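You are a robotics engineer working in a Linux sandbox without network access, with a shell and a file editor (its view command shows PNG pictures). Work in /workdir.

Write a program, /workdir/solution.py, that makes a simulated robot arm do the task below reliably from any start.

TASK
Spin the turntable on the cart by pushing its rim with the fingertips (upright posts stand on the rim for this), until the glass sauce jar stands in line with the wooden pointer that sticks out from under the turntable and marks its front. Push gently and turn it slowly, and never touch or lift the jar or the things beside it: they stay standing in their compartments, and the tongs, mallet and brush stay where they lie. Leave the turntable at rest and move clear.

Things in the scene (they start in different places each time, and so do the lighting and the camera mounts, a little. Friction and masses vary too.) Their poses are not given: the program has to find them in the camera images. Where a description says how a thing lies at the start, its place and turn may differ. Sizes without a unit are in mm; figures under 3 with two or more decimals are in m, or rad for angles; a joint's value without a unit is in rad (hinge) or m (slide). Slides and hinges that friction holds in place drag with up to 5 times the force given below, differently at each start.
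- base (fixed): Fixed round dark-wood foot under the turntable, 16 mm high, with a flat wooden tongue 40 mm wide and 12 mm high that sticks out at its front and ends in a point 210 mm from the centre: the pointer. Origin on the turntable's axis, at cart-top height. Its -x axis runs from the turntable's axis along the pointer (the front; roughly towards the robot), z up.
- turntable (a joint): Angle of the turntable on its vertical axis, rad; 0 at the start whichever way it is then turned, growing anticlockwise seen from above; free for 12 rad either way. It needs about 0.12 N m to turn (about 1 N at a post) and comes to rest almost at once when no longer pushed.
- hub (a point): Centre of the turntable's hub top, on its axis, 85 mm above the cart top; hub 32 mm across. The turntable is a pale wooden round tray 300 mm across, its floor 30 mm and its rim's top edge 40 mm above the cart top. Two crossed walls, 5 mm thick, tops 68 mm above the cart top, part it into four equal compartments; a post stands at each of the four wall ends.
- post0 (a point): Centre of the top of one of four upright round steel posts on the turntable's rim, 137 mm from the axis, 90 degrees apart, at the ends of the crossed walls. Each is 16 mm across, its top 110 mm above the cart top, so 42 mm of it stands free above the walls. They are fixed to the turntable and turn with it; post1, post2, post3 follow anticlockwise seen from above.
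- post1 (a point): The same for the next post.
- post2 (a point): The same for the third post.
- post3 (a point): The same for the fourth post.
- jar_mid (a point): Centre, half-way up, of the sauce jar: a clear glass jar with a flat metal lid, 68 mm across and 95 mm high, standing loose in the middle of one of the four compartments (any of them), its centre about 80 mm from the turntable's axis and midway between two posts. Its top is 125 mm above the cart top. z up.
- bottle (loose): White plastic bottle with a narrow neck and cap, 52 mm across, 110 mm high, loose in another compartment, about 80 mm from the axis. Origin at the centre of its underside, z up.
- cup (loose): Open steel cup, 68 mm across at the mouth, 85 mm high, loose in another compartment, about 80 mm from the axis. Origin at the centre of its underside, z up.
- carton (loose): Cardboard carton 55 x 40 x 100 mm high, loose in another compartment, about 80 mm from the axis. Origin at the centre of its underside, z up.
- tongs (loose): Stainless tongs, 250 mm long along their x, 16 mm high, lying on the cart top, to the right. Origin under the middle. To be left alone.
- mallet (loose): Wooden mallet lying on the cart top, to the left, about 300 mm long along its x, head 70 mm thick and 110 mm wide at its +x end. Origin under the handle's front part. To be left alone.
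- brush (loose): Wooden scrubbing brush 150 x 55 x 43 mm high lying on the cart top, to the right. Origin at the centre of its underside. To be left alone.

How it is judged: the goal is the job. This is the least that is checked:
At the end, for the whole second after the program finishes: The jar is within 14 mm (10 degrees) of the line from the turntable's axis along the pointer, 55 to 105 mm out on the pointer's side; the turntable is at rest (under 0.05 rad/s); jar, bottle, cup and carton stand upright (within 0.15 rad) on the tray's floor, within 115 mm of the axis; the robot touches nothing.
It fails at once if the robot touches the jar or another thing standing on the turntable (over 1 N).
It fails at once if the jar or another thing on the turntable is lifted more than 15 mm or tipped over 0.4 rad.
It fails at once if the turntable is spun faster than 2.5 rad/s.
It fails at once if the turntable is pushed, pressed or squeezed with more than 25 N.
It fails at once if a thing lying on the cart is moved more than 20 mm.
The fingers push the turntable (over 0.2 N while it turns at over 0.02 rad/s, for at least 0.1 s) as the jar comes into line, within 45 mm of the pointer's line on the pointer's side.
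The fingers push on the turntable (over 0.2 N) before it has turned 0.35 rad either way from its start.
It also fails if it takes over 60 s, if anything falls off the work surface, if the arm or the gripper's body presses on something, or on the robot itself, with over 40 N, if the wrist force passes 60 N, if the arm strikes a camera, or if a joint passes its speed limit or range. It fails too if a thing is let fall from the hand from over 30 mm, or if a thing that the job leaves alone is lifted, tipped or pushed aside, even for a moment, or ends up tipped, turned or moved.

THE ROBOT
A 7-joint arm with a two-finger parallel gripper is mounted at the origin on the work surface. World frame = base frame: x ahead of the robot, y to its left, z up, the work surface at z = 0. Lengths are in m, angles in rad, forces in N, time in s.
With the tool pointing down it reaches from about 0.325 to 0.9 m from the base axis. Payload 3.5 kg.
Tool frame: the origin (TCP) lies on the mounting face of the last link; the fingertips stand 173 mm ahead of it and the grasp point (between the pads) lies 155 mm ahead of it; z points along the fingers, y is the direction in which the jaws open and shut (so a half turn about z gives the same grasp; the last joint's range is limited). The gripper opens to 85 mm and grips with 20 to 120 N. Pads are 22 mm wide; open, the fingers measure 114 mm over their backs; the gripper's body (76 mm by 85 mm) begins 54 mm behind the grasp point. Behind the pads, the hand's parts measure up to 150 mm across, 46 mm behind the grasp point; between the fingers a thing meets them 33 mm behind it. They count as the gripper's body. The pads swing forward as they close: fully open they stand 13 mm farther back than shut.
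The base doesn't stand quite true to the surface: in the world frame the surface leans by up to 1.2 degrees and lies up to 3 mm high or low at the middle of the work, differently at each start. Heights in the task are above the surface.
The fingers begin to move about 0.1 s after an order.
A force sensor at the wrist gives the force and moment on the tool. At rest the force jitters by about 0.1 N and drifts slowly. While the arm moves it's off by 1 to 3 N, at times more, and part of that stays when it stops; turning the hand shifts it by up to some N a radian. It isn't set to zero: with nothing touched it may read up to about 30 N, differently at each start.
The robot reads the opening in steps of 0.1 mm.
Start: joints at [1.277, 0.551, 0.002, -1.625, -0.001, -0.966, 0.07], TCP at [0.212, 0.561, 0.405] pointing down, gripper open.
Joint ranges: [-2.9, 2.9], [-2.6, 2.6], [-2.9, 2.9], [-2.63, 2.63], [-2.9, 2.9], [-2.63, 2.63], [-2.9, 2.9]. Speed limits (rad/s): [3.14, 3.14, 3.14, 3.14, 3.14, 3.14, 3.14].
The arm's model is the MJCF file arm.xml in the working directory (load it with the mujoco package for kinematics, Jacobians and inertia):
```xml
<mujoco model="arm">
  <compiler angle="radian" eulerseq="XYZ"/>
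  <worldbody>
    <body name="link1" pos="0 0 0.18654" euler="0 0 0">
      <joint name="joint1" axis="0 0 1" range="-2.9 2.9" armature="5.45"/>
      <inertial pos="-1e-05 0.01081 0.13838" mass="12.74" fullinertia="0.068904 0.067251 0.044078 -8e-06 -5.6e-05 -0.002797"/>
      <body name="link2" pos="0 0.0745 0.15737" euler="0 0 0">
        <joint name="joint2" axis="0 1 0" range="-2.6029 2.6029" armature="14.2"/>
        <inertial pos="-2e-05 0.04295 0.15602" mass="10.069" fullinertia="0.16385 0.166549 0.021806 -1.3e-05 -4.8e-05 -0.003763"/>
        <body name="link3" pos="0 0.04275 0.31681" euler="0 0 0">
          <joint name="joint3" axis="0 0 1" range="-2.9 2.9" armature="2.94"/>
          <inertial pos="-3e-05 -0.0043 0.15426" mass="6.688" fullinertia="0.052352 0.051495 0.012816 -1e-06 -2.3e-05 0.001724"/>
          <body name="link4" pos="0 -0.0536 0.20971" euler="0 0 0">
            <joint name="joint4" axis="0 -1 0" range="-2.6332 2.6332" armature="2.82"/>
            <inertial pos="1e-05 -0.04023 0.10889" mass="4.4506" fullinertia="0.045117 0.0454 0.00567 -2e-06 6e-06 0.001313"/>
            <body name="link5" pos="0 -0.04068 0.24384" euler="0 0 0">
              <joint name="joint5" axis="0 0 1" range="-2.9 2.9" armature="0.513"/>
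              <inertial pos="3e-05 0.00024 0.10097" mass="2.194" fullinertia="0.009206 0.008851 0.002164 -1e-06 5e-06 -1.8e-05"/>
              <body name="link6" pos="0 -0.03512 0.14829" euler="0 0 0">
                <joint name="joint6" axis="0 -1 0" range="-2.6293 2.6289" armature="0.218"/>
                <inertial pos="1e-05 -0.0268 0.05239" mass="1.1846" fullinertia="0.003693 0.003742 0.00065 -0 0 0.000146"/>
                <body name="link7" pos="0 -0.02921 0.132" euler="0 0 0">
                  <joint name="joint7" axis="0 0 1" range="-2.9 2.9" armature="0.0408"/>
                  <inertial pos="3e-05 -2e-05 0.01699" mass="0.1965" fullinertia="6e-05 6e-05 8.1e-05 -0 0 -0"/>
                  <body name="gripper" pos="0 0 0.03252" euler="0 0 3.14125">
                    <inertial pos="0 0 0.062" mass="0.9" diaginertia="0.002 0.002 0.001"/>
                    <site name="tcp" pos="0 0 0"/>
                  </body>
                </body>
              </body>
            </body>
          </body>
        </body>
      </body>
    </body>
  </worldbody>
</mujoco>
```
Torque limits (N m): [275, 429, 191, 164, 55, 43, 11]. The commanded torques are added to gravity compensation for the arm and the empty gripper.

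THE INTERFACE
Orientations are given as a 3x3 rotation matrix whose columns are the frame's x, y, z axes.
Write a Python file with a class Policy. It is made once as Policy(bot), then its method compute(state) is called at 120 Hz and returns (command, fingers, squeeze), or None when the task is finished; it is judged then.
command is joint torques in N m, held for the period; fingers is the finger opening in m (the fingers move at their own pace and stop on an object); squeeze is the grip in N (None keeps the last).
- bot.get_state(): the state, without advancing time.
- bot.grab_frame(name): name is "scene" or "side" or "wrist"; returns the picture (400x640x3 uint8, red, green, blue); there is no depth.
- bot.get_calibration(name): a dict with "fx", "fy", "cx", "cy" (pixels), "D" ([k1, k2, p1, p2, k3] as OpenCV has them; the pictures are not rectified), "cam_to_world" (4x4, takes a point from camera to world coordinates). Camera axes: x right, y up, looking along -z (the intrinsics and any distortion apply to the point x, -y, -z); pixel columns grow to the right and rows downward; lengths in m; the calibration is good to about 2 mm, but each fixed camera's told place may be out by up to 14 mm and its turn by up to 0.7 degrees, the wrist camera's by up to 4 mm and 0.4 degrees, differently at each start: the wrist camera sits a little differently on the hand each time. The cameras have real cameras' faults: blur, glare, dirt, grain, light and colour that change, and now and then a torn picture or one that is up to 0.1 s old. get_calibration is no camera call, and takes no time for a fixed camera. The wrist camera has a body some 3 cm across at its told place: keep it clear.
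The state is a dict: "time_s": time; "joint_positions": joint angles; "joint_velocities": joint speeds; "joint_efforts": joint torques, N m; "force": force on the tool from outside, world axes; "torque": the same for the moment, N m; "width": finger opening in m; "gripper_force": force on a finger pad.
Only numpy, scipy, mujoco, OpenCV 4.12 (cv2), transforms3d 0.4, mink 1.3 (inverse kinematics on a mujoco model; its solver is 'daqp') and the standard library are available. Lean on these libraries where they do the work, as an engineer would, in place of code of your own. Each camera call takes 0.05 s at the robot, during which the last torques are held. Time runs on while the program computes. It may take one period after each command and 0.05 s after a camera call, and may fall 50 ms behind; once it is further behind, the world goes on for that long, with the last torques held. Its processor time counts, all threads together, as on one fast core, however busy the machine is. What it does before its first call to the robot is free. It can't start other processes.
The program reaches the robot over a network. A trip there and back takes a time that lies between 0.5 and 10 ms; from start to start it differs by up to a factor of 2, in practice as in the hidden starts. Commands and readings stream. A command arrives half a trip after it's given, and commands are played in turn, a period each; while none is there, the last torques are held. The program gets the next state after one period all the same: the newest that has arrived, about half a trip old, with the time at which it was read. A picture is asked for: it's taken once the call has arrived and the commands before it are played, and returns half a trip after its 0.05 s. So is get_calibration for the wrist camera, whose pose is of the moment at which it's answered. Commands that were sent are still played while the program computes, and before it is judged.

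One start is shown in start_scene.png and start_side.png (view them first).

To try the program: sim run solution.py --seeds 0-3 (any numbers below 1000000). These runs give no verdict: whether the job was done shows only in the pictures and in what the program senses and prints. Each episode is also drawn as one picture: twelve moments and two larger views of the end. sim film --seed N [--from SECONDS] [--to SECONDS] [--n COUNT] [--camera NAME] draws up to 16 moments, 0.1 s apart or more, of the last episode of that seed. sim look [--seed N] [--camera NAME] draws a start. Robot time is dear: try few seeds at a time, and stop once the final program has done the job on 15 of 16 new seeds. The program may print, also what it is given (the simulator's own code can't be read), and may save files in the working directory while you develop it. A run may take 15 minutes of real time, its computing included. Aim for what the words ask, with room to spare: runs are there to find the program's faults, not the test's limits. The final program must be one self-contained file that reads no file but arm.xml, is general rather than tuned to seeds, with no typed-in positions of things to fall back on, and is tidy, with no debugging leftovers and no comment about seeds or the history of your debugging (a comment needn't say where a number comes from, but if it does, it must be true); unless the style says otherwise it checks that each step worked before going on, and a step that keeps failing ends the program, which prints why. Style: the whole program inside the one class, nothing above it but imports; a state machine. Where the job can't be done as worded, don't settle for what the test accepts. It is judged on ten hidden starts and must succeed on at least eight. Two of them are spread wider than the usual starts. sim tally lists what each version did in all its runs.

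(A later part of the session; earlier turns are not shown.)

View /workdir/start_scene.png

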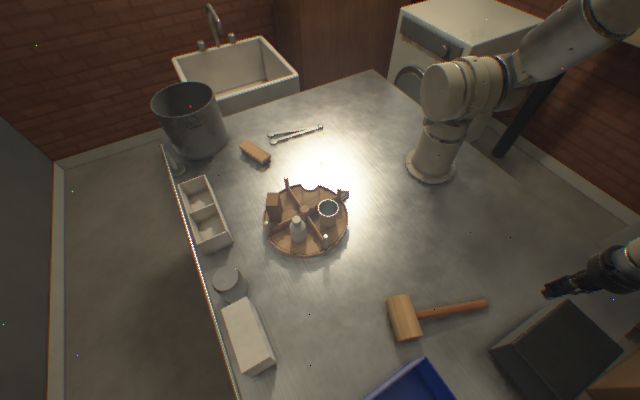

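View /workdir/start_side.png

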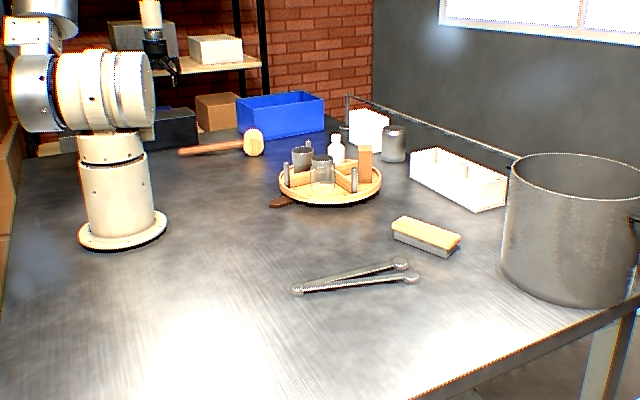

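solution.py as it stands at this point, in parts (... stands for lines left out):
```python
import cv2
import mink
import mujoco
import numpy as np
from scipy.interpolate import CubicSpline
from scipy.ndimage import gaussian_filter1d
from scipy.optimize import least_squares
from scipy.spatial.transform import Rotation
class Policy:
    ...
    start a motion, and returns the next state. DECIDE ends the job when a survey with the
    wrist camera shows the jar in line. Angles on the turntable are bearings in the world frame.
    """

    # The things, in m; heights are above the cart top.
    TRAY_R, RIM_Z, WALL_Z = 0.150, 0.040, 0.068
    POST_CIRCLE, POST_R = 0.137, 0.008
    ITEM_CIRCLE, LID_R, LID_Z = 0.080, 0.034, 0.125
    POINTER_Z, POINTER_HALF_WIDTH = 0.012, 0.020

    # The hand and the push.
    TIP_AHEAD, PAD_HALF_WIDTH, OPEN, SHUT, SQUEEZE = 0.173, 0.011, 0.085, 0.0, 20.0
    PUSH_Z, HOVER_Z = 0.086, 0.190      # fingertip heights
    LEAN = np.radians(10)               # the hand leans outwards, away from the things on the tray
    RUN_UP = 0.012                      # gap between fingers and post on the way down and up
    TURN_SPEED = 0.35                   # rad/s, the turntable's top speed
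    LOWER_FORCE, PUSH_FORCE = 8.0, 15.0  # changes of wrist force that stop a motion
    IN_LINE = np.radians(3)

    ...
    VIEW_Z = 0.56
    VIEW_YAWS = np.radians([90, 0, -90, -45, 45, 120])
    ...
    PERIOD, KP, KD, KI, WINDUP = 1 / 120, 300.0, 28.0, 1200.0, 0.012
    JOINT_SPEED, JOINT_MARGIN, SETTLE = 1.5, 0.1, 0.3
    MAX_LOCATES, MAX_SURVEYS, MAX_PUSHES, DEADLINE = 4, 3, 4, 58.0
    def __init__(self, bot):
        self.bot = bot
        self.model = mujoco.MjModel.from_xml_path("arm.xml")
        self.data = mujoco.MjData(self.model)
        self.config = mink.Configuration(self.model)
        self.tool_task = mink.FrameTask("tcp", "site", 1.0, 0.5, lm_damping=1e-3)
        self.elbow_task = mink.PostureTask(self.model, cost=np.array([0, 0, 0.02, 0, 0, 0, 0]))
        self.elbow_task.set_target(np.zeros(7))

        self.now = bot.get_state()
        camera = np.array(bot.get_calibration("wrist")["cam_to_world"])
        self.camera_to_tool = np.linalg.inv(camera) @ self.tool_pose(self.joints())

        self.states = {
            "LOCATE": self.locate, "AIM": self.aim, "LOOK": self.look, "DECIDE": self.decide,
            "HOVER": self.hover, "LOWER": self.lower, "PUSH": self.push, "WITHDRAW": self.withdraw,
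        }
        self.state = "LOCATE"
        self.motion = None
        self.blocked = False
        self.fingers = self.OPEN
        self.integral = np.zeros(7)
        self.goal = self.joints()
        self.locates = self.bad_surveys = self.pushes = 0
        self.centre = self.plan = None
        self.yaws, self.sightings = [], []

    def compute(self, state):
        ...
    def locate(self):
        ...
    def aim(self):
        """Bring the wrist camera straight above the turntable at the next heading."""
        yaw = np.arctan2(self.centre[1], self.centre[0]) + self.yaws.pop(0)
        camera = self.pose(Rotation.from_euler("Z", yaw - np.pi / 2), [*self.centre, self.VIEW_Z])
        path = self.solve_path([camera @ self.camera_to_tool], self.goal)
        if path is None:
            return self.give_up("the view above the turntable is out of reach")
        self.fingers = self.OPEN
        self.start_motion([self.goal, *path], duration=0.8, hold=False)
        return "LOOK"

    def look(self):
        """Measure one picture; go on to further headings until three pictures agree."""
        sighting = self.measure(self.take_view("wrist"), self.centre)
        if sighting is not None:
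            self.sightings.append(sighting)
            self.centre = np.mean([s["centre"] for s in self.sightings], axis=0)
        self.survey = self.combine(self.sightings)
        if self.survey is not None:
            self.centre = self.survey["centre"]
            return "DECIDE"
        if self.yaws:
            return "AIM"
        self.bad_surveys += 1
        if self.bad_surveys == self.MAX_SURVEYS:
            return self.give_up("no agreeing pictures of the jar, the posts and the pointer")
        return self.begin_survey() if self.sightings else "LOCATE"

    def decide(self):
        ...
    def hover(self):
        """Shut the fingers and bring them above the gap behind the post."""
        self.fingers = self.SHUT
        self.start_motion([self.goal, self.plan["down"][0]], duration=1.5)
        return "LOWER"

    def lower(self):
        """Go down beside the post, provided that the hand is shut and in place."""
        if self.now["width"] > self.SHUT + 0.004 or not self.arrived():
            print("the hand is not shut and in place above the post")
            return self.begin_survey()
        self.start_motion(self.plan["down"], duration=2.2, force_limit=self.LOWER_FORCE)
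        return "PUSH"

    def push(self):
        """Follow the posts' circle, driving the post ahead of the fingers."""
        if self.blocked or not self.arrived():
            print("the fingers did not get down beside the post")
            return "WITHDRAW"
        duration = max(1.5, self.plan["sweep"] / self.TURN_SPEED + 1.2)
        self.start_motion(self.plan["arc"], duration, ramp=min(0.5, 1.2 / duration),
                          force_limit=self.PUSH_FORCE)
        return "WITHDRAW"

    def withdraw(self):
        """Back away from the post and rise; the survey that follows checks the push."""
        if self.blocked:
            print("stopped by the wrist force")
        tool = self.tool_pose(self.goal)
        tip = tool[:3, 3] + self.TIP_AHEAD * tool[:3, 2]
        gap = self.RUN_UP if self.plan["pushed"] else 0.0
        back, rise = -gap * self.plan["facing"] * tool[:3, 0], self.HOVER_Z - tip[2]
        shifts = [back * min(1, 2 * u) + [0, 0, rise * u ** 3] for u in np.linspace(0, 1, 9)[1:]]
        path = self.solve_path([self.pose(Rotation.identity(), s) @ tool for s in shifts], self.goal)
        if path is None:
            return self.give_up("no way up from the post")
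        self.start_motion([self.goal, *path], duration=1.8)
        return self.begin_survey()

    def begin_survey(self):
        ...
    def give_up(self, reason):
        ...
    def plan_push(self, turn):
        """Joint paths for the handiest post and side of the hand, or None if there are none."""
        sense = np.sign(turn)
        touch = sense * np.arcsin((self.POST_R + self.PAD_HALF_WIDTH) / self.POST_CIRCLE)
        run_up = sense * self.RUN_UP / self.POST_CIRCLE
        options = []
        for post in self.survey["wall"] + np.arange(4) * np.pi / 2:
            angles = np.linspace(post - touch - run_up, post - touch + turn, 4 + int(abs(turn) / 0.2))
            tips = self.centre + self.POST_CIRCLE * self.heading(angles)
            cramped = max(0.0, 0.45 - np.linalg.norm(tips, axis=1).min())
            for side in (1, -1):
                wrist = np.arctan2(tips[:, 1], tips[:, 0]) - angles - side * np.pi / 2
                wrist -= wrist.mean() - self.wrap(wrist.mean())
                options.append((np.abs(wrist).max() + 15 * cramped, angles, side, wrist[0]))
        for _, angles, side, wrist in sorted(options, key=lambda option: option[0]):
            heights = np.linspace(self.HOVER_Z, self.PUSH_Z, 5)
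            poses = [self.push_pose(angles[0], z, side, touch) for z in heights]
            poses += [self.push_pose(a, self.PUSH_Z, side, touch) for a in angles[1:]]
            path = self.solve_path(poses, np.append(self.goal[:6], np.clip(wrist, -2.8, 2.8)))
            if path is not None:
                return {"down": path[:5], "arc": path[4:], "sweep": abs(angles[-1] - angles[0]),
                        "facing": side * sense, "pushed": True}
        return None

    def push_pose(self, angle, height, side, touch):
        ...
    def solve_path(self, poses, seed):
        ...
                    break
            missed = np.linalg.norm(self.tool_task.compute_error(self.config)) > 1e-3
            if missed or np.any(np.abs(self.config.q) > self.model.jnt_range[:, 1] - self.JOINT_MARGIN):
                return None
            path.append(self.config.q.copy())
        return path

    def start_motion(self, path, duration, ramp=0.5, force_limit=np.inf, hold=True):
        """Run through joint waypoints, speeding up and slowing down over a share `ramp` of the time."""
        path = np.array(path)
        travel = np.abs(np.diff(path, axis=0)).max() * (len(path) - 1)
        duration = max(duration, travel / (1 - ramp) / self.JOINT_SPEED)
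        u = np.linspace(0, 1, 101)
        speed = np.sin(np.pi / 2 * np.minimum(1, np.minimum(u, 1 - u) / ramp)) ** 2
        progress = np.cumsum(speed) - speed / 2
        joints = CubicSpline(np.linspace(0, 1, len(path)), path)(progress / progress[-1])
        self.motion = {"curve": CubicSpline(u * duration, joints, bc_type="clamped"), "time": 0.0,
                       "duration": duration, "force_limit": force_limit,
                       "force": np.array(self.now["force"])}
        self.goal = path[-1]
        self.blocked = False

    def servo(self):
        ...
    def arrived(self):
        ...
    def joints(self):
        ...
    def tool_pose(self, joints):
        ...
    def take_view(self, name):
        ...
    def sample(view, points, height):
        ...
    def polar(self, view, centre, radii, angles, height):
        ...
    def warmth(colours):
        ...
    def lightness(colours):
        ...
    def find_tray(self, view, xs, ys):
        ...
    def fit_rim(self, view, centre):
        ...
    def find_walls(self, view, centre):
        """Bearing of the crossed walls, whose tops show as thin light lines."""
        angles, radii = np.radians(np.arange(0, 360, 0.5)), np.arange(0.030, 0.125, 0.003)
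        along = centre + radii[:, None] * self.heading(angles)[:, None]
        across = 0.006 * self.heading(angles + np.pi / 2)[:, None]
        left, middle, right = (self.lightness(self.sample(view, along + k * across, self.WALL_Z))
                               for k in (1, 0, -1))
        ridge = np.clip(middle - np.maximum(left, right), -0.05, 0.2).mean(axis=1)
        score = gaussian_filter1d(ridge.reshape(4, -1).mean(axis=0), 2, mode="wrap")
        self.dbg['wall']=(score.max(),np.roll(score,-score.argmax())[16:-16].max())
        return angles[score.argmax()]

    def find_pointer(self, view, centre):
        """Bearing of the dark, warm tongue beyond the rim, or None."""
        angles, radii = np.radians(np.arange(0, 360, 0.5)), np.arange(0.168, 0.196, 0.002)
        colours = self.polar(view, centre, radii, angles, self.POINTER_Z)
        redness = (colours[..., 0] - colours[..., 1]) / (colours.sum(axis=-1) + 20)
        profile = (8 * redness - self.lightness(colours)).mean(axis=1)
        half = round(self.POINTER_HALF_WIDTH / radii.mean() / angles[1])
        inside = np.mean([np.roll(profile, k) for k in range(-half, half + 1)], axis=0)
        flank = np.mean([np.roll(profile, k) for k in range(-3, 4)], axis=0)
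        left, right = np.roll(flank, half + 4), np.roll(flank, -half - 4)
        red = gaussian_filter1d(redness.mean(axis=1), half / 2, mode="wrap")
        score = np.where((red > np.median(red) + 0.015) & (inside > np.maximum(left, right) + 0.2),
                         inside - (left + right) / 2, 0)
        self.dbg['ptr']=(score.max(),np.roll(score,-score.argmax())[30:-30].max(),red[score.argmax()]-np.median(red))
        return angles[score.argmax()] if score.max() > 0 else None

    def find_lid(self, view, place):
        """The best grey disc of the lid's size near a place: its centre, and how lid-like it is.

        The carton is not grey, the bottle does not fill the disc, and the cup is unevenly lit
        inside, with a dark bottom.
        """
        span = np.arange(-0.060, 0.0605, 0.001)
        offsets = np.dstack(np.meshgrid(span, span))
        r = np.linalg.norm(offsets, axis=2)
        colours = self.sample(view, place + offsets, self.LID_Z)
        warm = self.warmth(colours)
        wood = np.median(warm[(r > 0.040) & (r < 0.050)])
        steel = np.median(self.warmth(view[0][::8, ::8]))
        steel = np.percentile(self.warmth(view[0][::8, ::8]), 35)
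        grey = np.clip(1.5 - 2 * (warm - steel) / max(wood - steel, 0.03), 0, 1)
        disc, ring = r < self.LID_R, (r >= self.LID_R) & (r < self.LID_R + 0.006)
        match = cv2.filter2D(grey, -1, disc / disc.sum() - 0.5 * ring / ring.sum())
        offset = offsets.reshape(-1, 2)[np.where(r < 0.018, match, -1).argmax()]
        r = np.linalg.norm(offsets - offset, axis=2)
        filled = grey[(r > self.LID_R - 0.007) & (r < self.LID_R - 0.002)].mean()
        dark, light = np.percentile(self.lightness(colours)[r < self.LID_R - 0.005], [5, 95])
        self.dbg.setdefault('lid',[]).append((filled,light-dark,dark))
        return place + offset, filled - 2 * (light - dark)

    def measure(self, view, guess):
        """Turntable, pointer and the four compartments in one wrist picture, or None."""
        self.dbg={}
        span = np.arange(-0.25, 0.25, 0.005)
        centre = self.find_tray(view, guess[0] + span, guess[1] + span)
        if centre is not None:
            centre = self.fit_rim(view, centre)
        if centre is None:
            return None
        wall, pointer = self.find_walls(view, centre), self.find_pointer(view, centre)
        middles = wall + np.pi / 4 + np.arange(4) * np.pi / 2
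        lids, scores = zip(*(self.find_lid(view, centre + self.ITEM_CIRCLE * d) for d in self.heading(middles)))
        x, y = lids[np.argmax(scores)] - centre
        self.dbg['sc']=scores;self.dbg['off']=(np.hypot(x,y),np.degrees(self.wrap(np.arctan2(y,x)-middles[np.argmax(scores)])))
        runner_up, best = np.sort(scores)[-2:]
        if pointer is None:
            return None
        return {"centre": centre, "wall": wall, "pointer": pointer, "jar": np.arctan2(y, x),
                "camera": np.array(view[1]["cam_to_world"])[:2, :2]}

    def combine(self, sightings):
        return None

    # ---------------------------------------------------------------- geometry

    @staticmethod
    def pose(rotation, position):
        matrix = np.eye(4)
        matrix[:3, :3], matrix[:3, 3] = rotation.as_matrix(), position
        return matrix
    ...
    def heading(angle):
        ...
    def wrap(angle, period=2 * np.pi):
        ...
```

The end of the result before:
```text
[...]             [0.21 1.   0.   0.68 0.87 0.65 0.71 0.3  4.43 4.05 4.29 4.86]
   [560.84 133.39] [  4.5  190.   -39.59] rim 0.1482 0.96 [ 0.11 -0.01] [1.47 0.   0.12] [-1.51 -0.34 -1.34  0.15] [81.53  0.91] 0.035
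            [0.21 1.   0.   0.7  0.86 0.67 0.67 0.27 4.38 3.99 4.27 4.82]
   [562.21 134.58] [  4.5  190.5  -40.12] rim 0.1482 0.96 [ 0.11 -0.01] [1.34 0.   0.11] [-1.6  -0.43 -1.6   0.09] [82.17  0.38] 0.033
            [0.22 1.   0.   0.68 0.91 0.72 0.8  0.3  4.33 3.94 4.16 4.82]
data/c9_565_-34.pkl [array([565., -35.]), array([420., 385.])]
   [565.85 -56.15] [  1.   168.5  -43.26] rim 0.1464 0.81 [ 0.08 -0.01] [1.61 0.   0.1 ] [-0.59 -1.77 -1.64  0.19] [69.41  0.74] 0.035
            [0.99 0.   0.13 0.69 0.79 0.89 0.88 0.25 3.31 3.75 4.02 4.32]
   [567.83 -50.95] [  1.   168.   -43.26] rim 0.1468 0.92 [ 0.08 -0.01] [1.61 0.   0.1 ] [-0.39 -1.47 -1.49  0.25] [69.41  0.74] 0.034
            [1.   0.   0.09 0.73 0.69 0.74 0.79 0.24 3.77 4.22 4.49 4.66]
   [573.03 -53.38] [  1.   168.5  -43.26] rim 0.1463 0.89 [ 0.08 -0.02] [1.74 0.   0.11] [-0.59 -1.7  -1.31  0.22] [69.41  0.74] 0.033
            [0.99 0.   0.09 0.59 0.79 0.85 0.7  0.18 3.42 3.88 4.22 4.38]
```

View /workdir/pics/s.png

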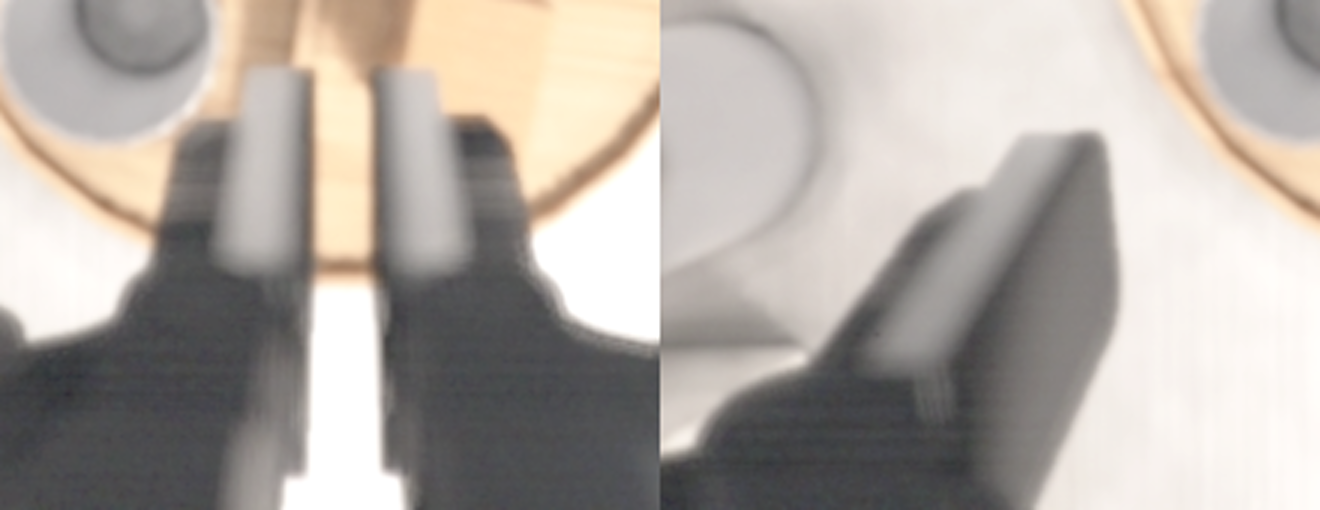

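```bash
cd /workdir; cat > dev/patch.py <<'E'
import sys,glob,pickle,time,numpy as np,cv2
sys.path.insert(0,'.')
from solution import Policy
p=Policy.__new__(Policy);cols=[]
for f in sorted(glob.glob('data/c*')):
    d=pickle.load(open(f,'rb'));V=[(v['im'].astype('f4'),v['cal']) for v in d['views']]
    g=p.find_tray(V[0],np.arange(0.3, 0.9, 0.005), np.arange(-0.5, 0.5, 0.005))
    v=V[3] if 'c0_' in f else V[4];s=p.measure(v,g);span=np.arange(-60,60,.75)/1000;o=np.dstack(np.meshgrid(span,span));r=[]
    for k in range(4):
        a=s['jar']+k*np.pi/2
        c,_=p.find_lid(v,s['centre']+.08*p.heading(a))
        im=p.sample(v,c+o,.125);im=np.clip(im*130/np.median(im[...,0]),0,255).astype('u1')[...,::-1].copy()
        for t in np.arange(0,6.28,.3):cv2.circle(im,(int(80+34/.75*np.cos(t)),int(80+34/.75*np.sin(t))),1,(0,255,0),-1)
        r.append(im)
    o=np.dstack(np.meshgrid(span,span))*3.8
    im=p.sample(v,s['centre']+o,.068).astype('u1')[...,::-1].copy()
    for a,c in [(s['wall'],(0,255,0)),(s['pointer'],(255,0,0))]:
        for R in (30,50,76):cv2.circle(im,tuple((80+R*p.heading(a)).astype(int)),1,c,-1)
    cols.append(np.vstack(r+[im]))
cv2.imwrite('pics/s.png',np.hstack(cols))
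E
python dev/patch.py
```

View /workdir/pics/s.png

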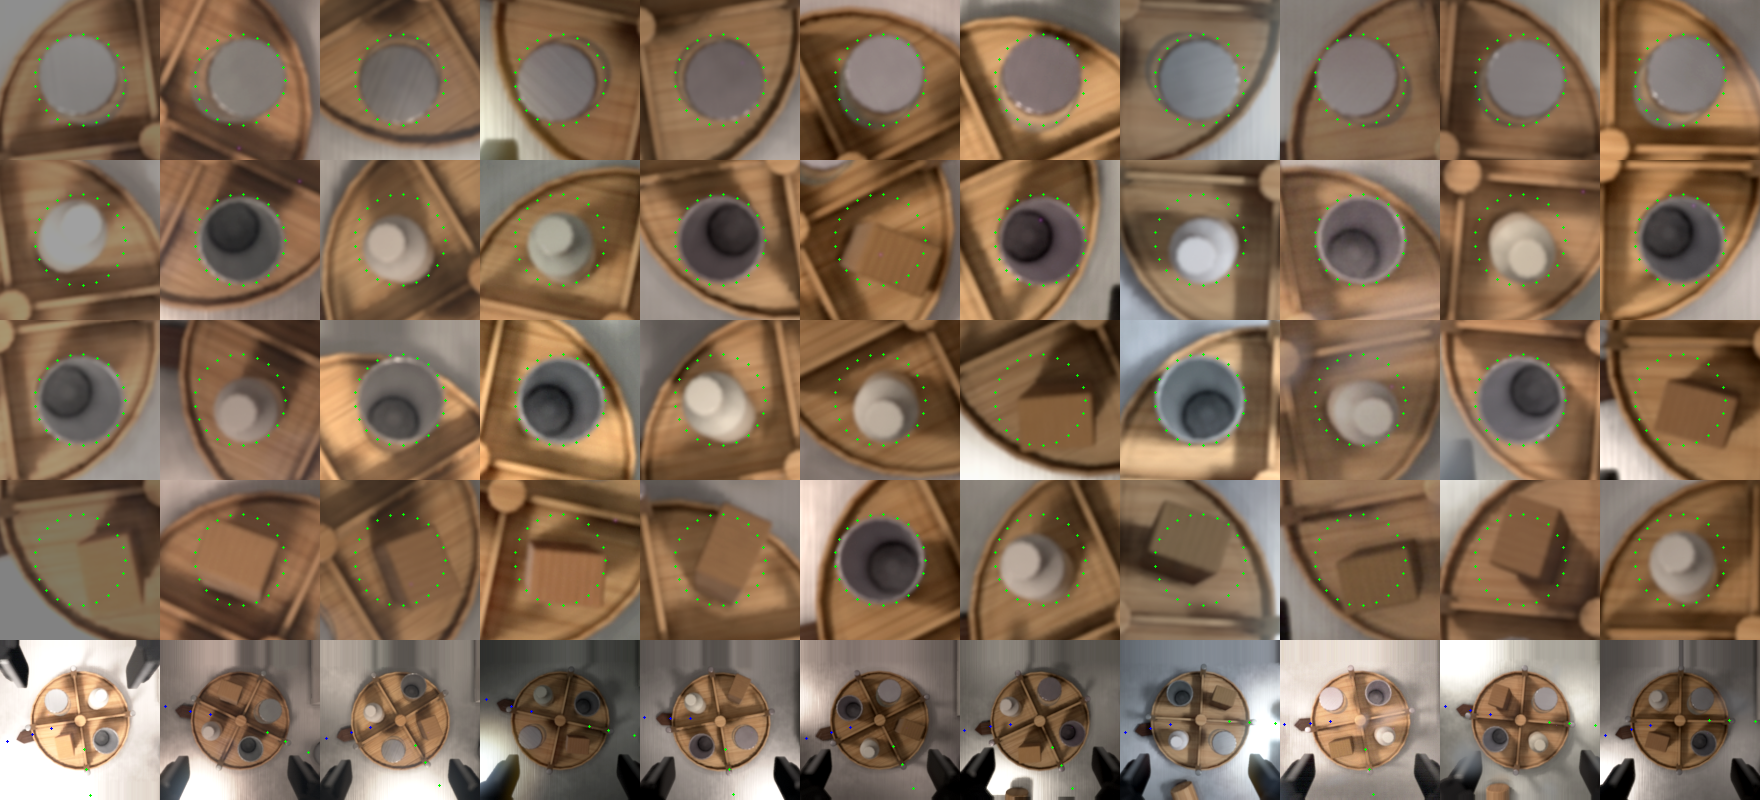

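```bash
cd /workdir; python - <<'E'
s=open('solution.py').read()
def R(a,b):
    global s
    assert s.count(a)==1,a
    s=s.replace(a,b)
R("0.080, 0.034, 0.125","0.080, 0.030, 0.125")
R("    TIP_AHEAD, PAD_HALF_WIDTH, OPEN, SHUT, SQUEEZE = 0.173, 0.011, 0.085, 0.0, 20.0\n",
  "    TIP_AHEAD, PAD_HALF_WIDTH, SQUEEZE = 0.173, 0.011, 20.0\n    OPEN, NARROW = 0.085, 0.005         # a small gap between the pads widens the face that pushes\n")
s=s.replace("self.SHUT","self.NARROW").replace("Shut the fingers","Close the fingers").replace("hand is shut","hand is closed").replace("not shut","not closed")
R(", hold=False)",")");R(", hold=True)",")")
R('''        yaw = np.arctan2(self.centre[1], self.centre[0]) + self.yaws.pop(0)
''','''        offset = self.yaws.pop(0)
        yaw = np.arctan2(self.centre[1], self.centre[0]) + offset
''')
R("self.camera_to_tool], self.goal)","self.camera_to_tool], np.append(self.goal[:6], -offset))")
R("self.centre = self.plan = None","self.centre = self.survey = self.plan = None")
R('''        sighting = self.measure(self.take_view("wrist"), self.centre)
        if sighting is not None:
            self.sightings.append(sighting)
            self.centre = np.mean([s["centre"] for s in self.sightings], axis=0)
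''','''        view, span = self.take_view("wrist"), np.arange(-0.25, 0.25, 0.005)
        rough = self.find_tray(view, self.centre[0] + span, self.centre[1] + span)
        if rough is None and not self.sightings and not self.pushes:
            return "LOCATE"
        sighting = None if rough is None else self.measure(view, rough)
        if sighting is not None:
            self.sightings.append(sighting)
            self.centre = np.median([s["centre"] for s in self.sightings], axis=0)
        elif rough is not None and not self.sightings:
            self.centre = rough
''')
R('return self.begin_survey() if self.sightings else "LOCATE"','return self.begin_survey()')
R('''        duration = max(1.5''','''        self.plan["touching"] = True
        duration = max(1.5''')
R('self.plan["pushed"]','self.plan["touching"]');R('"pushed": True','"touching": False')
R("(red > np.median(red) + 0.015) &","(red > np.median(red) + 0.025) & (self.heading(angles) @ centre < 0) &")
a=s.index("        score = np.where((red");b=s.index("        self.dbg['ptr']")
s=s[:a]+'''        plausible = ((red > np.median(red) + 0.025) & (inside > np.maximum(left, right) + 0.2)
                     & (self.heading(angles) @ centre < 0))
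        score = np.where(plausible, inside - (left + right) / 2, 0)
'''+s[b:]
R("warm tongue beyond the rim, or None","reddish tongue beyond the rim on the robot's side, or None")
R("        steel = np.median(self.warmth(view[0][::8, ::8]))\n","")
R("(r > self.LID_R - 0.007) & (r < self.LID_R - 0.002)","(r > self.LID_R - 0.006) & (r < self.LID_R - 0.002)")
a=s.index("    def measure(");b=s.index("    # ---------------------------------------------------------------- geometry")
s=s[:a]+'''    def measure(self, view, rough):
        """Axis, walls, pointer and jar in one wrist picture, or None if any is in doubt."""
        self.dbg={}
        centre = self.fit_rim(view, rough)
        if centre is None:
            return None
        wall, pointer = self.find_walls(view, centre), self.find_pointer(view, centre)
        if wall is None or pointer is None:
            return None
        places = centre + self.ITEM_CIRCLE * self.heading(wall + np.radians([45, 135, 225, 315]))
        lids, scores = zip(*(self.find_lid(view, place) for place in places))
        self.dbg['sc']=np.sort(scores)
        runner_up, best = np.sort(scores)[-2:]
        if best < 0.2 or best < runner_up + 0.15:
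            return None
        x, y = lids[np.argmax(scores)] - centre
        return {"centre": centre, "wall": wall, "pointer": pointer, "jar": np.arctan2(y, x),
                "camera": np.array(view[1]["cam_to_world"])[:2, :2]}

    def combine(self, sightings):
        """The mean of three or more sightings that agree, or None.

        Agreement between pictures taken seconds apart also shows that the turntable is at rest.
        """
        keys = ("wall", "pointer", "jar")
        periods, limits = np.radians([90, 360, 360]), np.radians([2, 3, 4])
        angles = np.array([[s[key] for key in keys] for s in sightings])
        for reference in angles:
            differences = self.wrap(angles - reference, periods)
            agree = np.flatnonzero((np.abs(differences) < limits).all(axis=1))
            if len(agree) < 3:
                continue
            # The camera's mounting error turns with the hand, so it can be solved for and dropped.
            system = np.vstack([np.hstack([np.eye(2), sightings[i]["camera"]]) for i in agree])
            seen = np.concatenate([sightings[i]["centre"] for i in agree])
            solution = np.linalg.lstsq(system, seen, rcond=None)[0]
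            self.dbg['res']=np.r_[solution,np.abs(system @ solution - seen).max()]*1000
            if np.abs(system @ solution - seen).max() < 0.004:
                return dict(zip(keys, reference + differences[agree].mean(axis=0)), centre=solution[:2])
        return None

'''+s[b:]
R('''        return angles[score.argmax()]

''','''        return angles[score.argmax()] if score.max() > 0.005 else None

''')
R("show as thin light lines.","show as thin light lines, or None.")
open('solution.py','w').write(s)
E
cat > dev/off.py <<'E'
import sys,glob,pickle,time,numpy as np,cv2
sys.path.insert(0,'.')
from solution import Policy
np.set_printoptions(precision=2,suppress=True,linewidth=220)
p=Policy.__new__(Policy);span = np.arange(-0.25, 0.25, 0.005)
for f in sorted(glob.glob('data/c*')):
    d=pickle.load(open(f,'rb'));V=[(v['im'].astype('f4'),v['cal']) for v in d['views']]
    g=p.find_tray(V[0],np.arange(0.3, 0.9, 0.005), np.arange(-0.5, 0.5, 0.005));S=[]
    for v in ([V[3],V[2],V[10]] if 'c0_' in f else V[2:5]):
        s=p.measure(v,p.find_tray(v,g[0]+span,g[1]+span))
        D=p.dbg
        if s: S.append(s);print('  ',np.degrees([s['wall'],s['pointer'],s['jar']]),np.array(D['ptr']),np.array(D['sc']),np.array(D['lid']).T.ravel()[:8])
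        else: print('  none',D)
    c=p.combine(S);print(f,p.dbg.get('res'))
E
python dev/off.py
```

```text
   [  82.    163.5  -141.55] [1.27 0.   0.08] [-0.35 -0.31  0.24  0.87] [0.04 1.   0.59 1.   0.18 0.06 0.17 0.68]
   [  82.    163.5  -140.98] [1.47 0.   0.09] [-0.36 -0.33 -0.03  0.82] [0.   1.   0.57 1.   0.18 0.09 0.3  0.67]
   [  82.    163.5  -141.99] [1.34 0.   0.09] [-0.32 -0.19  0.22  0.9 ] [0.02 1.   0.56 1.   0.1  0.05 0.17 0.66]
data/c0_560_0.pkl [567.4    0.31  -0.93  -2.56   0.24]
   [ 25.5 190.  -18.6] [1.09 0.   0.08] [-0.96 -0.55 -0.35  0.87] [1.   0.36 0.01 1.   0.68 0.66 0.28 0.06]
   [ 25.5 190.  -18.6] [1.2  0.   0.09] [-0.9  -0.87 -0.44  0.84] [1.   0.35 0.01 1.   0.72 0.62 0.44 0.08]
   [ 25.5 190.  -17.9] [1.17 0.   0.09] [-0.97 -0.83 -0.45  0.88] [1.   0.32 0.01 1.   0.73 0.64 0.42 0.06]
data/c10_580_5.pkl [588.76  -5.97   2.12   1.97   0.23]
   [ 59.   166.   103.83] [0.96 0.   0.08] [-0.79 -0.63 -0.08  0.61] [1.   0.41 1.   0.01 0.19 0.52 0.54 0.4 ]
   [ 59.   166.   103.14] [1.15 0.   0.1 ] [-1.23 -0.88 -0.28  0.63] [1.   0.47 1.   0.   0.18 0.67 0.64 0.62]
   [ 59.   166.   103.14] [1.   0.   0.08] [-0.95 -0.83 -0.11  0.54] [1.   0.46 1.   0.   0.23 0.65 0.55 0.48]
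data/c1_570_20.pkl [577.67   0.76   1.7   -2.18   0.13]
   [ 12.   196.   149.88] [1.24 0.   0.1 ] [-1.75 -1.11 -0.81  0.58] [0.   1.   0.26 1.   0.88 0.21 0.69 0.9 ]
   [ 12.   196.   149.88] [1.23 0.   0.1 ] [-1.61 -1.15 -0.47  0.61] [0.   1.   0.21 1.   0.81 0.19 0.68 0.74]
   [ 12.   196.   149.88] [1.27 0.   0.1 ] [-1.75 -0.97 -0.68  0.58] [0.   1.   0.25 1.   0.88 0.21 0.61 0.84]
data/c2_575_60.pkl [565.45  52.67  -3.2   -1.93   0.03]
   [ 79.5 182.5  34.1] [1.49 0.   0.12] [-0.87 -0.81 -0.48  0.79] [1.   0.54 0.   1.   0.9  0.51 0.44 0.11]
   [ 79.5 182.5  34.5] [1.64 0.   0.13] [-1.04 -0.73 -0.46  0.8 ] [1.   0.54 0.01 1.   1.02 0.5  0.37 0.1 ]
   [ 79.5  182.    34.91] [1.55 0.   0.12] [-0.78 -0.61 -0.47  0.79] [1.   0.54 0.   1.   0.89 0.51 0.31 0.1 ]
data/c3_560_-144.pkl [ 554.04 -161.08   -1.23   -0.61    0.3 ]
   [ 63.5  166.   -73.64] [1.5 0.  0.1] [-1.09 -0.67 -0.42  0.94] [0.41 1.   1.   0.01 0.75 0.71 0.03 0.34]
   [ 63.5  166.   -72.43] [1.35 0.   0.08] [-0.96 -0.87 -0.16  0.93] [0.38 1.   1.   0.01 0.67 0.58 0.03 0.44]
   [ 63.5  166.   -73.85] [1.52 0.   0.1 ] [-1.03 -0.64 -0.41  0.91] [0.39 1.   1.   0.01 0.71 0.7  0.04 0.32]
data/c4_560_-39.pkl [569.17 -42.44  -0.19   0.77   0.6 ]
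   [ 65.  172.5 -72.9] [1.73 0.   0.12] [-1.91 -1.23 -1.19  0.87] [0.   0.38 1.   1.   0.96 0.8  0.06 1.1 ]
   [ 65.   172.5  -73.56] [1.77 0.   0.13] [-1.89 -1.16 -1.15  0.83] [0.   0.41 1.   1.   0.95 0.78 0.08 1.08]
   [ 65.   172.   -73.56] [1.7  0.   0.13] [-1.18 -1.14 -1.04  0.83] [0.   0.36 1.   1.   0.52 0.75 0.08 1.09]
data/c5_570_170.pkl [565.64 172.41   0.92   3.8    0.2 ]
   [  3.   170.5   45.46] [2.08 0.   0.15] [-2.06 -1.1  -0.72  0.53] [1.   0.43 1.   0.   0.24 0.76 0.86 1.03]
   [  3.   170.5   44.96] [1.97 0.   0.14] [-0.93 -0.35 -0.31  0.63] [1.   0.43 1.   0.   0.18 0.68 0.68 0.16]
   [  3.   170.5   44.96] [2.   0.   0.15] [-1.99 -1.2  -0.72  0.53] [1.   0.42 1.   0.   0.24 0.81 0.86 1.  ]
data/c6_530_125.pkl [543.4  116.67  -0.18  -1.77   0.13]
   [  79.5   176.5  -143.46] [1.26 0.   0.07] [-1.09 -0.38 -0.21  0.84] [0.   1.   1.   0.42 0.54 0.08 0.61 0.4 ]
   [  79.5   176.5  -142.94] [1.02 0.   0.05] [-0.51 -0.4  -0.27  0.92] [0.   1.   1.   0.45 0.2  0.04 0.63 0.48]
   [  79.5   176.5  -143.46] [1.21 0.   0.07] [-1.07 -0.64 -0.39  0.79] [0.   1.   1.   0.34 0.54 0.1  0.69 0.49]
data/c7_570_-64.pkl [561.4  -70.01   0.44  -1.39   0.09]
   [  5.   190.   -39.82] [1.34 0.   0.11] [-0.99 -0.51 -0.24  0.88] [0.36 1.   0.   1.   0.44 0.62 0.5  0.06]
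   [  4.5  190.   -39.85] [1.47 0.   0.12] [-1.58 -0.5  -0.41  0.92] [0.39 1.   0.   1.   0.45 0.7  0.79 0.04]
   [  4.5  190.5  -39.85] [1.34 0.   0.11] [-0.79 -0.53 -0.37  0.9 ] [0.37 1.   0.   1.   0.45 0.68 0.39 0.05]
data/c8_580_130.pkl [562.08 133.26  -0.15  -1.29   0.05]
   [  1.   168.5  -43.39] [1.61 0.   0.1 ] [-1.79 -1.04 -0.63  0.74] [1.   0.   0.43 1.   0.81 0.89 0.73 0.13]
   [  1.   168.   -43.94] [1.61 0.   0.1 ] [-0.99 -0.64 -0.37  0.76] [1.   0.   0.31 1.   0.68 0.32 0.65 0.12]
   [  1.   168.5  -44.47] [1.74 0.   0.11] [-0.86 -0.64 -0.51  0.79] [1.   0.   0.28 1.   0.75 0.32 0.57 0.1 ]
data/c9_565_-34.pkl [569.38 -54.7   -3.64  -1.45   0.12]
```

```bash
cd /workdir; python - <<'E'
s=open('solution.py').read()
def R(a,b):
    global s
    assert s.count(a)==1,a
    s=s.replace(a,b)
R('''        dark, light = np.percentile(self.lightness(colours)[r < self.LID_R - 0.005], [5, 95])
''','''        face = r < self.LID_R - 0.005
        shade, plane = self.lightness(colours[face]), np.column_stack([offsets[face], np.ones(face.sum())])
        shade = shade - plane @ np.linalg.lstsq(plane, shade, rcond=None)[0]
        dark, light = np.percentile(shade, [3, 97])
''')
R('''        The carton is not grey, the bottle does not fill the disc, and the cup is unevenly lit
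        inside, with a dark bottom.''','''        The carton is not grey, the bottle does not fill the disc, and the cup's dark bottom
        stands out from the even slope of light that a flat lid shows.''')
R("filled - 2 * (light - dark)","filled - 2.5 * (light - dark)")
open('solution.py','w').write(s)
E
python dev/off.py | grep -v data | cut -c40-; cat > dev/stress.py <<'E'
import sys,glob,pickle,time,numpy as np,cv2,collections
sys.path.insert(0,'.')
from solution import Policy
p=Policy.__new__(Policy);span = np.arange(-0.25, 0.25, 0.005);rng=np.random.default_rng(0)
def tear(i):
    i=i.copy();r=rng.integers(80,300);i[r:]=np.roll(i[r:],rng.integers(5,25),1);return i
def smudge(i):
    y,x=np.mgrid[:400,:640];a=.6*np.exp(-((x-rng.uniform(200,440))**2+(y-rng.uniform(60,300))**2)/2/35**2)[...,None];return i*(1-a)+a*170
A=dict(bright=lambda i:i*1.6,dark=lambda i:i*.35+rng.normal(0,3,i.shape),warm=lambda i:i*[1.15,1,.8],cool=lambda i:i*[.85,1,1.2],blur=lambda i:cv2.GaussianBlur(i,(0,0),2.5),veil=lambda i:i*.6+80,noise=lambda i:i+rng.normal(0,10,i.shape),tear=tear,smudge=smudge)
C=collections.defaultdict(collections.Counter)
for f in sorted(glob.glob('data/c*')):
    d=pickle.load(open(f,'rb'));V=[(v['im'].astype('f4'),v['cal']) for v in d['views']]
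    G=(np.arange(0.3, 0.9, 0.005), np.arange(-0.5, 0.5, 0.005));g=p.find_tray(V[0],*G)
    for k,a in A.items():
        h=p.find_tray((np.clip(a(V[0][0]),0,255).astype('f4'),V[0][1]),*G)
        if h is None or np.linalg.norm(h-g)>.04:C[k]['scene_bad']+=1
    for v in ([V[3],V[2],V[10]] if 'c0_' in f else V[2:5]):
        s=p.measure(v,p.find_tray(v,g[0]+span,g[1]+span))
        for k,a in A.items():
            w=(np.clip(a(v[0]),0,255).astype('f4'),v[1]);r=p.find_tray(w,g[0]+span,g[1]+span);t=None if r is None else p.measure(w,r)
            if t is None:C[k]['none']+=1;print(k,f,r is None,{a:np.round(b,2).tolist() for a,b in p.dbg.items() if a!='lid'});continue
            e=max(abs(p.wrap(t[n]-s[n],P)) for n,P in [('wall',np.pi/2),('jar',2*np.pi),('pointer',2*np.pi)])
            bad=e>.05 or np.linalg.norm(t['centre']-s['centre'])>.003
            C[k]['bad' if bad else 'ok']+=1
            if bad:print('BAD',k,f,e,t['centre']-s['centre'])
for k in C:print(k,dict(C[k]))
E
python dev/stress.py
```

```text
 0.08] [-0.68 -0.53  0.03  0.93] [0.04 1.   0.59 1.   0.23 0.03 0.22 0.67]
 0.09] [-0.71 -0.47 -0.22  0.91] [0.   1.   0.57 1.   0.19 0.03 0.32 0.68]
 0.09] [-0.77 -0.2   0.04  0.94] [0.02 1.   0.56 1.   0.08 0.02 0.21 0.71]
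 [-1.05 -0.89 -0.66  0.89] [1.   0.36 0.01 1.   0.76 0.41 0.42 0.04]
 [-1.61 -1.06 -0.82  0.88] [1.   0.35 0.01 1.   0.82 0.47 0.65 0.05]
 [-1.38 -0.96 -0.89  0.9 ] [1.   0.32 0.01 1.   0.78 0.48 0.55 0.04]
08] [-1.37 -0.67 -0.41  0.82] [1.   0.41 1.   0.01 0.07 0.43 0.56 0.55]
1 ] [-1.27 -0.72 -0.66  0.81] [1.   0.47 1.   0.   0.08 0.48 0.66 0.51]
08] [-1.51 -0.65 -0.47  0.79] [1.   0.46 1.   0.   0.09 0.45 0.59 0.61]
1 ] [-2.07 -1.31 -1.06  0.82] [0.   1.   0.26 1.   0.83 0.07 0.53 0.92]
1 ] [-1.73 -1.04 -1.04  0.88] [0.   1.   0.21 1.   0.7  0.05 0.5  0.82]
1 ] [-1.84 -1.35 -1.02  0.86] [0.   1.   0.25 1.   0.74 0.06 0.51 0.94]
 [-1.5  -0.79 -0.75  0.86] [1.   0.54 0.   1.   1.   0.53 0.3  0.06]
 [-1.67 -0.72 -0.64  0.86] [1.   0.54 0.01 1.   1.07 0.5  0.26 0.05]
12] [-1.45 -0.65 -0.57  0.85] [1.   0.54 0.   1.   0.98 0.48 0.23 0.06]
 [-1.4  -1.23 -1.1   0.92] [0.41 1.   1.   0.01 0.72 0.84 0.03 0.49]
08] [-1.44 -1.11 -0.71  0.91] [0.38 1.   1.   0.01 0.6  0.68 0.04 0.58]
1 ] [-1.32 -1.23 -1.09  0.92] [0.39 1.   1.   0.01 0.69 0.84 0.03 0.49]
 [-1.96 -1.77 -0.88  0.9 ] [0.   0.38 1.   1.   0.79 0.51 0.04 1.11]
13] [-2.18 -1.78 -0.93  0.89] [0.   0.41 1.   1.   0.87 0.54 0.04 1.11]
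13] [-1.82 -1.44 -0.98  0.9 ] [0.   0.36 1.   1.   0.58 0.53 0.04 1.13]
15] [-2.24 -1.18 -1.07  0.89] [1.   0.43 1.   0.   0.04 0.6  0.87 0.9 ]
14] [-0.9  -0.85 -0.37  0.88] [1.   0.43 1.   0.   0.05 0.53 0.74 0.15]
15] [-2.03 -1.12 -1.06  0.88] [1.   0.42 1.   0.   0.05 0.61 0.83 0.81]
 0.07] [-1.31 -0.75 -0.51  0.94] [0.   1.   1.   0.42 0.52 0.03 0.7  0.37]
 0.05] [-0.66 -0.63 -0.5   0.93] [0.   1.   1.   0.45 0.2  0.03 0.65 0.44]
 0.07] [-1.37 -0.83 -0.73  0.94] [0.   1.   1.   0.34 0.55 0.03 0.69 0.47]
11] [-1.14 -0.79 -0.59  0.93] [0.36 1.   0.   1.   0.46 0.64 0.45 0.03]
12] [-1.55 -0.77 -0.75  0.92] [0.39 1.   0.   1.   0.47 0.7  0.62 0.03]
11] [-0.95 -0.81 -0.76  0.92] [0.37 1.   0.   1.   0.45 0.72 0.38 0.03]
1 ] [-1.85 -1.12 -0.82  0.89] [1.   0.   0.43 1.   0.85 0.74 0.5  0.04]
1 ] [-0.93 -0.8  -0.62  0.92] [1.   0.   0.31 1.   0.72 0.25 0.49 0.03]
11] [-1.05 -0.94 -0.63  0.89] [1.   0.   0.28 1.   0.82 0.25 0.49 0.04]
bright data/c0_560_0.pkl False {'rim': [0.15, 0.88], 'wall': [0.07999999821186066, -0.0], 'ptr': [0.9599999785423279, 0.0, 0.09000000357627869], 'sc': [-0.59, 0.54, 0.87, 0.93]}
BAD tear data/c0_560_0.pkl 0.017453292519943098 [0.01638866 0.00049817]
tear data/c0_560_0.pkl False {'rim': [0.15, 0.6]}
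bright data/c0_560_0.pkl False {'rim': [0.15, 0.89], 'wall': [0.07999999821186066, -0.0], 'ptr': [1.0199999809265137, 0.0, 0.10000000149011612], 'sc': [-0.68, 0.71, 0.84, 0.91]}
BAD tear data/c0_560_0.pkl 0.0077912467660543605 [-0.00910994 -0.00012345]
veil data/c10_580_5.pkl False {'rim': [0.15, 0.98], 'wall': [0.07999999821186066, -0.009999999776482582], 'ptr': [0.0, 0.0, 0.0]}
BAD tear data/c10_580_5.pkl 0.00872664625997166 [ 0.00451182 -0.00010604]
veil data/c10_580_5.pkl False {'rim': [0.15, 0.98], 'wall': [0.07000000029802322, -0.009999999776482582], 'ptr': [0.0, 0.0, -0.0]}
tear data/c10_580_5.pkl False {'rim': [0.15, 0.59]}
veil data/c10_580_5.pkl False {'rim': [0.15, 0.99], 'wall': [0.07000000029802322, -0.009999999776482582], 'ptr': [0.0, 0.0, 0.0]}
tear data/c1_570_20.pkl False {'rim': [0.15, 0.54]}
veil data/c1_570_20.pkl False {'rim': [0.15, 0.97], 'wall': [0.05000000074505806, -0.009999999776482582], 'ptr': [0.0, 0.0, -0.0]}
BAD tear data/c1_570_20.pkl 0.005498547608953075 [-0.00025948 -0.00909467]
veil data/c2_575_60.pkl False {'rim': [0.15, 0.99], 'wall': [0.07000000029802322, -0.009999999776482582], 'ptr': [0.0, 0.0, 0.0]}
noise data/c2_575_60.pkl False {'rim': [0.15, 0.59]}
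BAD tear data/c2_575_60.pkl 0.01830974245263217 [ 0.00509379 -0.00064749]
BAD tear data/c2_575_60.pkl 0.17263501584894492 [-0.00035244  0.0001636 ]
veil data/c2_575_60.pkl False {'rim': [0.15, 0.98], 'wall': [0.07000000029802322, -0.009999999776482582], 'ptr': [0.0, 0.0, -0.0]}
blur data/c3_560_-144.pkl False {'rim': [0.15, 0.82], 'wall': [0.0, -0.009999999776482582], 'ptr': [1.399999976158142, 0.0, 0.11999999731779099]}
BAD veil data/c3_560_-144.pkl 0.008726646259971549 [0.00158748 0.00270338]
noise data/c3_560_-144.pkl False {'rim': [0.15, 0.6]}
tear data/c3_560_-144.pkl False {'rim': [0.15, 0.49]}
blur data/c3_560_-144.pkl False {'rim': [0.15, 0.85], 'wall': [0.0, -0.009999999776482582], 'ptr': [1.5199999809265137, 0.0, 0.12999999523162842]}
BAD veil data/c3_560_-144.pkl 0.026414990785009085 [0.00170282 0.00294629]
BAD tear data/c3_560_-144.pkl 0.01463595335062795 [-0.00076813 -0.02086244]
BAD veil data/c3_560_-144.pkl 0.033568641862443016 [0.00109054 0.002856  ]
noise data/c3_560_-144.pkl False {'rim': [0.15, 0.57]}
tear data/c3_560_-144.pkl False {'rim': [0.15, 0.57]}
veil data/c4_560_-39.pkl False {'rim': [0.15, 0.98], 'wall': [0.09000000357627869, -0.009999999776482582], 'ptr': [0.0, 0.0, -0.0]}
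tear data/c4_560_-39.pkl False {'rim': [0.15, 0.53]}
BAD tear data/c4_560_-39.pkl 0.008726646259971549 [-0.00025401 -0.01469753]
veil data/c4_560_-39.pkl False {'rim': [0.15, 0.97], 'wall': [0.07999999821186066, -0.009999999776482582], 'ptr': [0.0, 0.0, -0.0]}
noise data/c5_570_170.pkl False {'rim': [0.15, 0.53]}
tear data/c5_570_170.pkl False {'rim': [0.15, 0.46]}
tear data/c5_570_170.pkl False {'rim': [0.15, 0.48]}
BAD tear data/c6_530_125.pkl 0.017680539768219372 [0.01032139 0.00019654]
BAD tear data/c6_530_125.pkl 0.02542825658753678 [-0.00025042 -0.00887773]
tear data/c6_530_125.pkl False {'rim': [0.15, 0.57]}
blur data/c7_570_-64.pkl False {'rim': [0.15, 0.95], 'wall': [-0.0, -0.009999999776482582], 'ptr': [1.1699999570846558, 0.0, 0.07000000029802322]}
BAD tear data/c7_570_-64.pkl 0.008726646259971993 [ 0.00594224 -0.0002191 ]
blur data/c7_570_-64.pkl False {'rim': [0.15, 0.97], 'wall': [-0.009999999776482582, -0.009999999776482582], 'ptr': [0.9399999976158142, 0.0, 0.05000000074505806]}
veil data/c7_570_-64.pkl False {'rim': [0.15, 0.99], 'wall': [0.019999999552965164, -0.009999999776482582], 'ptr': [0.0, 0.0, 0.0]}
BAD tear data/c7_570_-64.pkl 0.07853981633974483 [1.19769947e-04 5.86315021e-05]
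blur data/c7_570_-64.pkl False {'rim': [0.15, 0.92], 'wall': [-0.009999999776482582, -0.009999999776482582], 'ptr': [1.1299999952316284, 0.0, 0.07000000029802322]}
BAD tear data/c7_570_-64.pkl 0.006710743741230818 [-0.01111604  0.00017054]
BAD tear data/c8_580_130.pkl 0.01147449890747465 [-0.00021173 -0.01360071]
veil data/c9_565_-34.pkl False {'rim': [0.15, 0.97], 'wall': [0.05999999865889549, -0.009999999776482582], 'ptr': [0.0, 0.0, -0.0]}
BAD tear data/c9_565_-34.pkl 0.06981317007977328 [-0.00021436  0.00012416]
veil data/c9_565_-34.pkl False {'rim': [0.15, 0.97], 'wall': [0.05999999865889549, -0.009999999776482582], 'ptr': [0.0, 0.0, -0.0]}
BAD tear data/c9_565_-34.pkl 0.0529429405797881 [-0.00997474  0.00088817]
tear {'scene_bad': 7, 'bad': 16, 'none': 9, 'ok': 8}
bright {'none': 2, 'ok': 31}
dark {'ok': 33}
warm {'ok': 33}
cool {'ok': 33}
blur {'ok': 28, 'none': 5}
veil {'ok': 19, 'none': 11, 'bad': 3}
noise {'ok': 29, 'none': 4}
smudge {'ok': 33}
```

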